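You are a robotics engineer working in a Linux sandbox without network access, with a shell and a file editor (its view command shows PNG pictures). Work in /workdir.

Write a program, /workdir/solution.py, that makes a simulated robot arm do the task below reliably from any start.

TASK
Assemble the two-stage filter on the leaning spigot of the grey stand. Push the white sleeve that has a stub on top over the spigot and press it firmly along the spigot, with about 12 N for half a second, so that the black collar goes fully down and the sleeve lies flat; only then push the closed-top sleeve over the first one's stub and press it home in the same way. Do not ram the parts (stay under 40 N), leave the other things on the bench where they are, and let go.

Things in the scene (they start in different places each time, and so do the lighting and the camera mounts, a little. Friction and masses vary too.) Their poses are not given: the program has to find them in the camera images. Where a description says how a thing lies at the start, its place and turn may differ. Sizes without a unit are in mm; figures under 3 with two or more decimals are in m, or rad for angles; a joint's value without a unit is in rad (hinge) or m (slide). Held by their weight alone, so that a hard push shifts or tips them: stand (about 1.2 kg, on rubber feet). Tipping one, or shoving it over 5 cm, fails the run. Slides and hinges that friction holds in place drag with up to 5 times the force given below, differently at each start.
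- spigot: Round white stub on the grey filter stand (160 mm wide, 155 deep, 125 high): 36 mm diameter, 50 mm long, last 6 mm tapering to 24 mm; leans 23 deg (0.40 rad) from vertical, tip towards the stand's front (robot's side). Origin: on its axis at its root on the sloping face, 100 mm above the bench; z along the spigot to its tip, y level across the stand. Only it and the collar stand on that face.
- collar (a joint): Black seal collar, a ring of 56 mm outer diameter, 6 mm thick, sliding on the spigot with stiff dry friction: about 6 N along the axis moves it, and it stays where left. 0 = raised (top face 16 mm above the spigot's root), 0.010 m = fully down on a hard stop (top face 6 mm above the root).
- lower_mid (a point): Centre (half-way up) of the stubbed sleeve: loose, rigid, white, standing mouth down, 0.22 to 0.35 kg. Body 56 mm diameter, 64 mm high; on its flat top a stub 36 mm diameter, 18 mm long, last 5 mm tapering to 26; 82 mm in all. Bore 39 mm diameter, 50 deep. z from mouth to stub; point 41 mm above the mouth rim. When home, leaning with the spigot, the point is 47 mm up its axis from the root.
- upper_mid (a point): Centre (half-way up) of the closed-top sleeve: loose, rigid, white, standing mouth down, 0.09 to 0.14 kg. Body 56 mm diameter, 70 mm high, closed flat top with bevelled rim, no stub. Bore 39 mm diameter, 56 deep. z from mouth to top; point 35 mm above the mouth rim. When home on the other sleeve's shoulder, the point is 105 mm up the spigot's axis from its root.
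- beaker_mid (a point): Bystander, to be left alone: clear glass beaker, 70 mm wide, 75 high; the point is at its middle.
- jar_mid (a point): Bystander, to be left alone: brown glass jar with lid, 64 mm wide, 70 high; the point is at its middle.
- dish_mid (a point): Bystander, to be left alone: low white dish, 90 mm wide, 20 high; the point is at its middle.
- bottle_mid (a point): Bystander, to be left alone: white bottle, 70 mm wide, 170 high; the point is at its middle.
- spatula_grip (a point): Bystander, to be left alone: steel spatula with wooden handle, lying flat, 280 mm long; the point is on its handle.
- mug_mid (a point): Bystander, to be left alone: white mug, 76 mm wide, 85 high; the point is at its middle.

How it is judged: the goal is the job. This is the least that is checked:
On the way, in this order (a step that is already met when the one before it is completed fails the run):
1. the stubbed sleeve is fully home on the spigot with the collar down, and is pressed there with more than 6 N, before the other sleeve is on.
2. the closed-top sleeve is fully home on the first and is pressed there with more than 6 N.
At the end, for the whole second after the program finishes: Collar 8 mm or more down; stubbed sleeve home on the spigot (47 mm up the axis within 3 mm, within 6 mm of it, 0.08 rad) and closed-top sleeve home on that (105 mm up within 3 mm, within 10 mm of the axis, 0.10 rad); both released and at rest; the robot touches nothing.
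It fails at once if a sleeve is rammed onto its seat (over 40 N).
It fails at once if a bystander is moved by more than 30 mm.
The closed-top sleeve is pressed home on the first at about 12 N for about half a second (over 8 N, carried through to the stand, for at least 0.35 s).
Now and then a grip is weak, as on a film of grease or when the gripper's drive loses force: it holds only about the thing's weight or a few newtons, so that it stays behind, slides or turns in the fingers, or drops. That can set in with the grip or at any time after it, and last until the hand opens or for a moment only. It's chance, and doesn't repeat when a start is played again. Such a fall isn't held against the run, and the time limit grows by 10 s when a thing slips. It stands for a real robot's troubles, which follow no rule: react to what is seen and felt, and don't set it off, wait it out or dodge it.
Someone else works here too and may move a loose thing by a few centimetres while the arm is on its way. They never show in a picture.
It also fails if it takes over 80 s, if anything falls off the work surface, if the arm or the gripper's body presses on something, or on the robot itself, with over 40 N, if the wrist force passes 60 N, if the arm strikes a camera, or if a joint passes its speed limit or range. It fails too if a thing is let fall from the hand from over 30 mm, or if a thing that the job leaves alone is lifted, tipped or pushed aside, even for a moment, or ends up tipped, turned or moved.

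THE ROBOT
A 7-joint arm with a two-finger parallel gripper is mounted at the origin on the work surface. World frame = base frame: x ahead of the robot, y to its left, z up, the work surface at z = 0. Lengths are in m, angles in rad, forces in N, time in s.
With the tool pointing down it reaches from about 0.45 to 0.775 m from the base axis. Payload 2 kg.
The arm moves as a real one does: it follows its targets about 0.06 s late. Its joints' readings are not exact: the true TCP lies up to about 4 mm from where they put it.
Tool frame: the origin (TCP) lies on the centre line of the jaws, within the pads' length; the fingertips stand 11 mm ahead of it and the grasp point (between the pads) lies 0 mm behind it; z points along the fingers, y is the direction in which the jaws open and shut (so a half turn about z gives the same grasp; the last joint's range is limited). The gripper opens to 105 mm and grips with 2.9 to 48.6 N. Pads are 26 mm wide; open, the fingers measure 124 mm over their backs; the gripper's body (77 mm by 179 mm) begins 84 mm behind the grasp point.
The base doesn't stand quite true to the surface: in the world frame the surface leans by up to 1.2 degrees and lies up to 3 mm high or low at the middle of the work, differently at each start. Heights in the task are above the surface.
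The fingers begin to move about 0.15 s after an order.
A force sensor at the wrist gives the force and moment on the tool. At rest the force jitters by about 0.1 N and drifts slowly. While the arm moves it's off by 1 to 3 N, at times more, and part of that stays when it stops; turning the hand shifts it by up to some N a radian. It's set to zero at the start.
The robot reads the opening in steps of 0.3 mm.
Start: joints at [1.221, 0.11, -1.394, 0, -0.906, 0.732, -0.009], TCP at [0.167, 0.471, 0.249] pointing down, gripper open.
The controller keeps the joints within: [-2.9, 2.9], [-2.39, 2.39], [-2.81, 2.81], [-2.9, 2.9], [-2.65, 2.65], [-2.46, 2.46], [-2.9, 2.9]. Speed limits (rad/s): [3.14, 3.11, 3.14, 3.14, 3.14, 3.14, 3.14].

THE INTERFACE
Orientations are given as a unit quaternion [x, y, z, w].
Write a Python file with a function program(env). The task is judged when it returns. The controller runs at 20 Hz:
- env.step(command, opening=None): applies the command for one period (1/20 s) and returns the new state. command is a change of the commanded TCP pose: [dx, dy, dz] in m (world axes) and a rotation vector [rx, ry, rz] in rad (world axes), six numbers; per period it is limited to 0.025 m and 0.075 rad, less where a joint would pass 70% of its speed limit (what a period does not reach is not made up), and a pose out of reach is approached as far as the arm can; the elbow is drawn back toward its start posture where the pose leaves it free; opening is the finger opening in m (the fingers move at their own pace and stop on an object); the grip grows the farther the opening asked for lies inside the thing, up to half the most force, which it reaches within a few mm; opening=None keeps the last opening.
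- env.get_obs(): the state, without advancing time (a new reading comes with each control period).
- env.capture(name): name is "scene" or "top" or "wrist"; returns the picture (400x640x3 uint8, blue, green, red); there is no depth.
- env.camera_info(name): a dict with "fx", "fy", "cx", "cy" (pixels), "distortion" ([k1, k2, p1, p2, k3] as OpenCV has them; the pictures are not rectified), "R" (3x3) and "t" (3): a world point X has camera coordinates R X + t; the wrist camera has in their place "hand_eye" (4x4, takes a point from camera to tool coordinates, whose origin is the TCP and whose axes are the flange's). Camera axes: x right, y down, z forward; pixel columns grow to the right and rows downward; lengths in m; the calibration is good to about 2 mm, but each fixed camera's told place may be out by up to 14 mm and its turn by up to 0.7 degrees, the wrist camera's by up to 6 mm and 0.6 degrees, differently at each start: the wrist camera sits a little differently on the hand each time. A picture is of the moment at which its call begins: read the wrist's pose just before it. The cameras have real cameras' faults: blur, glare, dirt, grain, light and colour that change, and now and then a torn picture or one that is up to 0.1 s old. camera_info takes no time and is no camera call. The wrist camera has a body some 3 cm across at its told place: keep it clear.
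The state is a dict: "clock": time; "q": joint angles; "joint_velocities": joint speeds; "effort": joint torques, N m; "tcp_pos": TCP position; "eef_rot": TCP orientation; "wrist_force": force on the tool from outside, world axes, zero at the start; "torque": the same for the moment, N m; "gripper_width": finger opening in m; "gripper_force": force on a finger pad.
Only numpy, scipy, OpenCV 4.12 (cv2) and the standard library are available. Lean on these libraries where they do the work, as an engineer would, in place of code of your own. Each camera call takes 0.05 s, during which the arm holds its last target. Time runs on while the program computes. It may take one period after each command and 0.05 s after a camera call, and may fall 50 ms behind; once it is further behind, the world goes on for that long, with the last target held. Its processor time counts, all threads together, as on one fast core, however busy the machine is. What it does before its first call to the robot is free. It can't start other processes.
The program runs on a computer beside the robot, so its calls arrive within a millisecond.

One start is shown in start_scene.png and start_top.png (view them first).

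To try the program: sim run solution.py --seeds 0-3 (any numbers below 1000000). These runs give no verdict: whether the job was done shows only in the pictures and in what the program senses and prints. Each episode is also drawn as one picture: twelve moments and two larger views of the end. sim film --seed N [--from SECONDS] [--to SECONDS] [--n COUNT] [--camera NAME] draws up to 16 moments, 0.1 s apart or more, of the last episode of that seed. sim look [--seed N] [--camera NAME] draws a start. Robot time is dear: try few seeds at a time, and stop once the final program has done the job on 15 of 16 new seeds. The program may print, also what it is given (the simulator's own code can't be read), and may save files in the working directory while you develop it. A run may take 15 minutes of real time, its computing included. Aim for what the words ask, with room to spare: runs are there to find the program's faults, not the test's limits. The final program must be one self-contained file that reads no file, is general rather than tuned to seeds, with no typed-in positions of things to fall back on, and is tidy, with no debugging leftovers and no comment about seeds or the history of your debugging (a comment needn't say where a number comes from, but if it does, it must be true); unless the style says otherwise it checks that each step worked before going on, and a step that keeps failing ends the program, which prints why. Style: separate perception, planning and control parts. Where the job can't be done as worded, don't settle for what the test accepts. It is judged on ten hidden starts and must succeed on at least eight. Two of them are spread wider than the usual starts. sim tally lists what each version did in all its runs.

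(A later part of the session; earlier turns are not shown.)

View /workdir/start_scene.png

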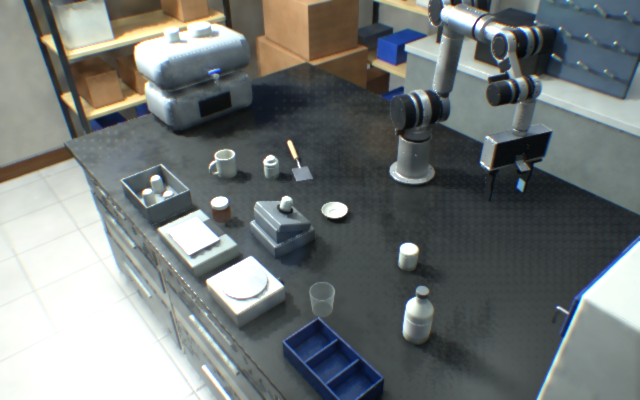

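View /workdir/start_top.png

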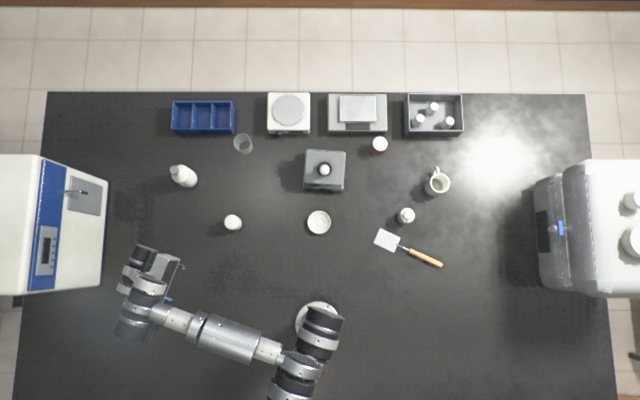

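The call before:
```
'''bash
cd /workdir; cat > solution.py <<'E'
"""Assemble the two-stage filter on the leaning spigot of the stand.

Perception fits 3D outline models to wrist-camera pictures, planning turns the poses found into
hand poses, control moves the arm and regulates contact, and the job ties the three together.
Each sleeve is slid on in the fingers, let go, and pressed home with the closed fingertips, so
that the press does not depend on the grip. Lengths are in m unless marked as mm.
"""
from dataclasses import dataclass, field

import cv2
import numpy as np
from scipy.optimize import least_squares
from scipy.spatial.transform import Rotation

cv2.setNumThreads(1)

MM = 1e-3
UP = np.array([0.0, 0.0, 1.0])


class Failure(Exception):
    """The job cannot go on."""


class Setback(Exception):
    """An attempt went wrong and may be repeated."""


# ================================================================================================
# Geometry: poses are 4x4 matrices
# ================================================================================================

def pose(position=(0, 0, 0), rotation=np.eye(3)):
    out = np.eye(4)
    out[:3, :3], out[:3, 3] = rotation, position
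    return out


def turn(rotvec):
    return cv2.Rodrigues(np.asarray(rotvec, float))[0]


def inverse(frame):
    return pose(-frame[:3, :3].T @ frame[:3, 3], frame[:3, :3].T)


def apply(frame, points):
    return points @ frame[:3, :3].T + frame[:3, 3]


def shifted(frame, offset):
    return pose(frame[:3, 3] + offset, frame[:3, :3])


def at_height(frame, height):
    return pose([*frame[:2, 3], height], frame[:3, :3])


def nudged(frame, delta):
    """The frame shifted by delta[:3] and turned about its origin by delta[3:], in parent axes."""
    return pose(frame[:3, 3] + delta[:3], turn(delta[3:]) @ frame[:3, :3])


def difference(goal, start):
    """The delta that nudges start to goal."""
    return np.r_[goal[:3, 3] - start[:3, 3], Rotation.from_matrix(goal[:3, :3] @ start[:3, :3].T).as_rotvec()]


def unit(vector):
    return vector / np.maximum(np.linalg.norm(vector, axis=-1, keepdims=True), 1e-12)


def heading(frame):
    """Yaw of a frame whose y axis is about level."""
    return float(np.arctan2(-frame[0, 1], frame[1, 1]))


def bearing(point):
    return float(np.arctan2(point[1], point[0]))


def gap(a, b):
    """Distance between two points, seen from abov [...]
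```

```text
seed 2: ran (47.09 s, 2.39 s of it while the program computed)
  peaks (forces smoothed over 0.04 s; joint_speed as a share of its limit): {'wrist_N': 16.31, 'joint_speed': 0.61}; upsets: ['lower_stage was moved 19 mm at 14.2 s']
  printed:
    data/r_24197498502.pkl
            fit stand 0.81 [582.5  67.7 101.6] d [  4.1   1.4   1.6  11.2 -22.   45.8] [-3.3  1.9 -0.8]
     10.3 s  stand at [0.582 0.068 0.102], turned -0.25 rad
          relief 0.010
          relief 0.132
     10.3 s  closed-top sleeve at [0.395 0.174]
     10.3 s  stubbed sleeve at [ 0.39  -0.448]
            fit stubbed sleeve 0.81 [ 393.6 -447.2   -2.4] d [-0.5  0.3 -2.4  0.8  1.5  0. ] 
            fit stubbed sleeve 0.83 [ 410.3 -455.4   -5. ] d [-1.3  0.3 -5.   1.8  1.3  0. ] 
            fit stubbed sleeve 0.86 [ 409.9 -454.9   -5.7] d [-0.4  0.5 -0.7  1.8  1.9 -0. ] 
            fit stubbed sleeve 0.75 [ 411.3 -453.2   15. ] d [ 1.   1.7  1.5  8.6  6.5 -0. ] 
            fit stubbed sleeve 0.45 [ 396.3 -452.    -9.9] d [-1.3 -0.1 -1.1  2.6 13.2  0.1] 
          inhand False [-0.5  1.9 36.2] [ 0.1  0.  37.7] [-0.009 -0.007 -1.   ] score 0.75 seen 0.53
            fit stubbed sleeve 0.63 [513.6  83.9 153.1] d [-0.  -0.1 -0.1 -1.8 -0.7 -0.7] 
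            fit stubbed sleeve 0.63 [513.6  83.9 153. ] d [-0.  -0.2 -0.1 -1.9 -0.8 -0.8] 
          inhand False [-0.5  1.7 36.3] [-0.5  1.9 36.2] [-0.008 -0.005 -1.   ] score 0.63 seen 0.53
            fit stand 0.86 [583.2  67.9 101.8] d [ 0.8  0.2  0.3 -1.5 -1.2 -2.2] 
     24.9 s  stubbed sleeve slid on to 16.9 mm
          seated 0.74 0.79 [-1.  0. -2.]
     30.3 s  stubbed sleeve pressed: 7.6 mm of travel, 13 N needed, held at 13.2 N, +3.1 mm from its home height
            fit closed-top sleeve 0.98 [394.  174.4   0.3] d [0.8 0.8 0.3 0.5 0.6 0. ] 
            fit closed-top sleeve 0.94 [394.3 176.    1.8] d [ 0.3 -0.4  1.5  0.8 -0.4 -0. ] 
            fit closed-top sleeve 0.82 [396.5 178.3  22.6] d [ 1.1  1.8  1.4 10.3 -4.1  0. ] 
            fit closed-top sleeve 0.61 [364.9 182.2  36. ] d [  0.3  -0.   -0.3 -15.5  21.4  19.4] 
          inhand False [-1.1  2.  36.4] [-0.4  0.  37.8] [ 0.002 -0.011 -1.   ] score 0.82 seen 0.64
            fit closed-top sleeve 0.72 [499.2  89.2 186.7] d [ 0.1  0.  -0.4 -0.4 -2.3  0. ] 
            fit closed-top sleeve 0.79 [492.8  92.  143.7] d [0.2 0.4 0.7 1.2 0.3 0. ] 
          inhand False [-1.   2.  36.8] [-1.1  2.  36.4] [ 0.004 -0.011 -1.   ] score 0.72 seen 0.64
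            fit stand 0.86 [584.   67.  101.8] d [ 0.8 -0.9  0.   1.6  0.3  3.1] 
     40.2 s  closed-top sleeve slid on to 72.4 mm
          seated 0.66 0.75 [1. 0. 4.]
     45.1 s  closed-top sleeve pressed: -0.0 mm of travel, 12 N needed, held at 10.4 N, +3.6 mm from its home height
     45.8 s  both sleeves are home and released
seed 3: ran (65.94 s, 2.39 s of it while the program computed)
  peaks (forces smoothed over 0.04 s; joint_speed as a share of its limit): {'wrist_N': 16.29, 'joint_speed': 0.65}; upsets: ['lower_stage was moved 25 mm at 12.4 s']
  printed:
    data/r_24197497589.pkl
            fit stand 0.89 [624.4 -88.8 103.3] d [  0.4  -1.1   3.3 -13.6 -28.   40.7] [-1.4 -0.2 -5.3]
     10.1 s  stand at [ 0.624 -0.089  0.103], turned 0.04 rad
          relief 0.009
          relief 0.184
     10.1 s  closed-top sleeve at [0.409 0.255]
     10.1 s  stubbed sleeve at [ 0.59  -0.399]
            fit stubbed sleeve 0.80 [ 580.9 -374.     6.1] d [ 0.6 -1.   6.1  0.3 -0.2 -0. ] 
            fit stubbed sleeve 0.80 [ 581.7 -374.3    7.4] d [ 0.8  0.6  1.3  1.4  0.  -0. ] 
            fit stubbed sleeve 0.71 [ 583.3 -374.2   27.8] d [ 1.4  0.4  1.4  5.8 -3.   0. ] 
            fit stubbed sleeve 0.72 [ 583.5 -374.1   28.4] d [-0.4  0.3 -2.   6.1 -1.9  0. ] 
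          inhand False [-1.3  0.3 36.3] [ 0.1  0.  37.7] [ 0.002 -0.006 -1.   ] score 0.71 seen 0.50
            fit stubbed sleeve 0.67 [554.  -89.3 155.8] d [ 0.1  0.1  0.3  1.6 -1.2  0.7] 
            fit stubbed sleeve 0.67 [554.1 -89.3 155.7] d [ 0.1  0.1  0.2  1.9 -1.5  0.9] 
          inhand False [-1.5  0.4 36.1] [-1.3  0.3 36.3] [ 0.003 -0.007 -1.   ] score 0.67 seen 0.50
            fit stand 0.83 [623.4 -88.  104.3] d [-0.9  0.8  1.  -1.9 -0.6 -5.9] 
     22.2 s  stubbed sleeve slid on to 21.3 mm
          seated 0.77 0.80 [-2. -1. -0.]
     30.0 s  stubbed sleeve pressed: 7.3 mm of travel, 16 N needed, held at 10.2 N, -0.4 mm from its home height
            fit closed-top sleeve 0.98 [413.4 253.7   4. ] d [ 1.3  0.8  4.  -0.5 -0.2 -0. ] 
            fit closed-top sleeve 0.96 [414.8 254.3   7.2] d [ 0.4  0.6  3.2  1.2 -0.5 -0. ] 
            fit closed-top sleeve 0.78 [417.1 255.4  27.7] d [ 1.3  0.4  1.2  3.1 -9.2  0. ] 
            fit closed-top sleeve 0.86 [417.4 255.4  29.5] d [-0.3  0.5 -1.  10.2  9.6  0.1] 
          inhand False [-1.7  0.4 36.6] [-0.4  0.  37.8] [ 0.009 -0.004 -1.   ] score 0.78 seen 0.62
            fit closed-top sleeve 0.51 [536.2 -90.5 189. ] d [-0.  -0.  -0.4 -1.8 -2.4 -0.8] 
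            fit closed-top sleeve 0.66 [524.  -91.5 145.4] d [ 0.   0.1  1.4 -0.2  0.3 -0.1] 
          inhand True [27.5  0.5 71.6] [-1.7  0.4 36.6] [-0.472 -0.003 -0.882] score 0.66 seen 0.67
            fit stand 0.64 [623.4 -88.3 103.8] d [-0.1 -0.3 -0.5  3.2 -1.7  6.1] 
     38.2 s  closed-top sleeve has slipped in the fingers
     42.3 s  closed-top sleeve slid on to 64.6 mm
          seated 0.41 0.75 [-1. -1. -2.]
     47.6 s  closed-top sleeve: it did not go home under the press
          seated 0.46 0.77 [  2.  -1. -12.]
     51.9 s  closed-top sleeve: it did not go home under the press
          seated 0.44 0.77 [  2.  -1. -12.]
     56.1 s  closed-top sleeve: it did not go home under the press
          seated 0.45 0.77 [  2.  -1. -12.]
     60.4 s  closed-top sleeve: it did not go home under the press
          seated 0.45 0.77 [  2.  -1. -12.]
     64.6 s  closed-top sleeve: it did not go home under the press
     64.6 s  stopped: the closed-top sleeve is not home after 5 attempts
seed 4: ran (66.23 s, 2.43 s of it while the program computed)
  peaks (forces smoothed over 0.04 s; joint_speed as a share of its limit): {'wrist_N': 16.76, 'joint_speed': 0.61}
  printed:
    data/r_24197499395.pkl
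            fit stand 0.75 [631.9   3.6 101.9] d [-1.7 -0.3  1.9 -4.1 -0.5 46.9] [ 1.4 -0.7 -5.8]
     10.3 s  stand at [0.632 0.004 0.102], turned -0.25 rad
          relief 0.014
          relief 0.169
     10.3 s  closed-top sleeve at [0.589 0.229]
     10.3 s  stubbed sleeve at [ 0.63  -0.169]
            fit stubbed sleeve 0.82 [ 629.1 -168.9    4.4] d [ 0.8 -0.6  4.4  0.1  0.5 -0. ] 
            fit stubbed sleeve 0.84 [ 629.5 -168.5    4. ] d [ 0.4  0.3 -0.4  1.9 -0.1  0. ] 
            fit stubbed sleeve 0.76 [ 629.9 -169.1   24.5] d [-0.1 -0.4  1.3  3.   3.5  0. ] 
            fit stubbed sleeve 0.75 [ 629.7 -169.    24.5] d [-0.2 -0.4  1.2  3.5  5.8  0.2] 
          inhand False [-0.4 -0.1 36.4] [ 0.   0.  37.6] [-0.005  0.003 -1.   ] score 0.76 seen 0.48
            fit stubbed sleeve 0.54 [564.6  23.2 156.2] d [-0.  -0.1  0.5 -9.1 -5.  -3.2] 
            fit stubbed sleeve 0.56 [563.5  23.8 149.7] d [ 0.2  0.2  1.2 -4.1 -2.3 -1.4] 
          inhand False [-0.6 -0.2 35.9] [-0.4 -0.1 36.4] [ 0.002  0.011 -1.   ] score 0.54 seen 0.49
            fit stand 0.81 [632.3   3.6 102.7] d [ 0.4  0.   0.8 -1.3 -1.6  3.2] 
     24.3 s  stubbed sleeve slid on to 17.3 mm
          seated 0.79 0.75 [-2.  1. -4.]
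     31.2 s  stubbed sleeve pressed: 8.1 mm of travel, 17 N needed, held at 10.3 N, +2.7 mm from its home height
            fit closed-top sleeve 0.99 [587.8 229.    0.3] d [ 0.3 -0.   0.3  0.   1.4 -0. ] 
            fit closed-top sleeve 0.89 [588.  229.3   2. ] d [ 0.2  0.4  1.7 -0.3  0.3 -0. ] 
            fit closed-top sleeve 0.77 [588.5 230.1  22.3] d [ 0.3  0.1  1.  -0.9  0.1 -0. ] 
            fit closed-top sleeve 0.77 [588.5 230.1  22.3] d [ 0.3  0.1  1.  -2.  -0.4 -0. ] 
          inhand False [ 0.1  0.1 36.7] [ 0.4  0.  37.7] [-0.001  0.001 -1.   ] score 0.77 seen 0.59
            fit closed-top sleeve 0.62 [549.9  25.7 189.6] d [-0.   0.1  0.3 -3.1 -1.2 -1.2] 
            fit closed-top sleeve 0.79 [537.9  30.1 145.3] d [  0.9   1.4   0.3  20.1 -11.3  -2.1] 
          inhand True [29.2  1.7 72.1] [ 0.1  0.1 36.7] [-0.475 -0.021 -0.88 ] score 0.79 seen 0.63
            fit stand 0.80 [632.7   3.5 103.5] d [ 0.4 -0.   0.8 -1.2 -2.5  0.2] 
     38.6 s  closed-top sleeve has slipped in the fingers
     42.7 s  closed-top sleeve slid on to 64.6 mm
          seated 0.38 0.75 [  2.  -2. -12.]
     47.9 s  closed-top sleeve: it did not go home under the press
          seated 0.54 0.73 [  2.  -1. -12.]
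     52.2 s  closed-top sleeve: it did not go home under the press
          seated 0.54 0.73 [  2.  -1. -12.]
     56.4 s  closed-top sleeve: it did not go home under the press
          seated 0.54 0.73 [  2.  -1. -12.]
     60.7 s  closed-top sleeve: it did not go home under the press
          seated 0.53 0.73 [  2.  -1. -12.]
     64.9 s  closed-top sleeve: it did not go home under the press
     64.9 s  stopped: the closed-top sleeve is not home after 5 attempts
seed 5: ran (47.42 s, 2.47 s of it while the program computed)
  peaks (forces smoothed over 0.04 s; joint_speed as a share of its limit): {'wrist_N': 13.3, 'joint_speed': 0.58}
  printed:
    data/r_24197489511.pkl
            fit stand 0.89 [611.4 147.1 106.1] d [ -7.4   2.4   6.1  17.7 -18.6 -32.1] [ 4.3  1.1 -7.7]
     10.4 s  stand at [0.611 0.147 0.106], turned -0.13 rad
          relief 0.009
          relief 0.163
     10.4 s  closed-top sleeve at [ 0.515 -0.253]
     10.4 s  stubbed sleeve at [0.437 0.258]
            fit stubbed sleeve 0.84 [436.3 255.3   4.1] d [ 0.3 -0.3  4.1  0.2  0.9 -0. ] 
            fit stubbed sleeve 0.78 [436.8 255.9   7.1] d [ 0.5  0.6  3.   1.6  0.6 -0. ] 
            fit stubbed sleeve 0.62 [438.8 257.   29.6] d [ 1.2  0.9  3.3 16.3  5.2  0. ] 
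            fit stubbed sleeve 0.61 [438.8 257.   29.8] d [ 1.2  1.   3.5 17.8  7.3 -0. ] 
          inhand False [-1.2  1.  34.5] [-0.1  0.  37.8] [-0.007 -0.016 -1.   ] score 0.62 seen 0.47
            fit stubbed sleeve 0.59 [541.7 156.2 160.4] d [ 0.1 -0.   1.2 -1.5  0.6 -0.7] 
            fit stubbed sleeve 0.59 [541.7 156.2 160.4] d [ 0.1 -0.1  1.3 -2.   0.9 -0.9] 
          inhand False [-1.8  1.  33.4] [-1.2  1.  34.5] [-0.007 -0.014 -1.   ] score 0.59 seen 0.47
            fit stand 0.95 [611.3 147.3 106.5] d [-0.   0.2  0.3 -0.9  1.4 -8.7] 
     22.2 s  stubbed sleeve slid on to 19.0 mm
          seated 0.72 0.71 [-1.  0. -4.]
     28.3 s  stubbed sleeve pressed: 8.6 mm of travel, 13 N needed, held at 12.9 N, -0.9 mm from its home height
            fit closed-top sleeve 0.98 [ 517.8 -252.8   -1.1] d [ 0.8 -0.6 -1.1  0.5  0.3 -0. ] 
            fit closed-top sleeve 0.84 [ 517.4 -252.2   -0.4] d [ 0.6 -0.3  0.7  1.2  0.1  0. ] 
            fit closed-top sleeve 0.60 [ 519.5 -251.8   20.6] d [ 1.3  0.7  1.8  4.9 -5.4  0. ] 
            fit closed-top sleeve 0.64 [ 486.8 -250.1   -1.9] d [-0.4  0.8 -0.1 14.4 12.1 -4.2] 
          inhand False [-1.6  0.8 36. ] [-0.3  0.  37.8] [ 0.005 -0.005 -1.   ] score 0.60 seen 0.57
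            fit closed-top sleeve 0.65 [525.4 158.8 192.7] d [-0.   0.1 -0.3  0.2 -2.1  0.2] 
            fit closed-top sleeve 0.75 [523.1 159.4 183.6] d [-0.   0.2  0.4  8.3 19.4  2.9] 
          inhand True [ 4.3  1.  43.6] [-1.6  0.8 36. ] [-0.016 -0.011 -1.   ] score 0.75 seen 0.54
            fit stand 0.87 [611.2 147.1 107.1] d [-0.2 -0.2  0.7  0.8  0.4  2.8] 
     36.7 s  closed-top sleeve has slipped in the fingers
     41.1 s  closed-top sleeve slid on to 64.6 mm
          seated 0.72 0.65 [ 0. -0.  6.]
     45.4 s  closed-top sleeve pressed: 0.1 mm of travel, 12 N needed, held at 11.2 N, -1.5 mm from its home height
     46.1 s  both sleeves are home and released
seed 2 drawn, picture: /workdir/pics/film_13_2.png
seed 3 drawn, picture: /workdir/pics/film_13_3.png
seed 4 drawn, picture: /workdir/pics/film_13_4.png
seed 5 drawn, picture: /workdir/pics/film_13_5.png
4 run
```

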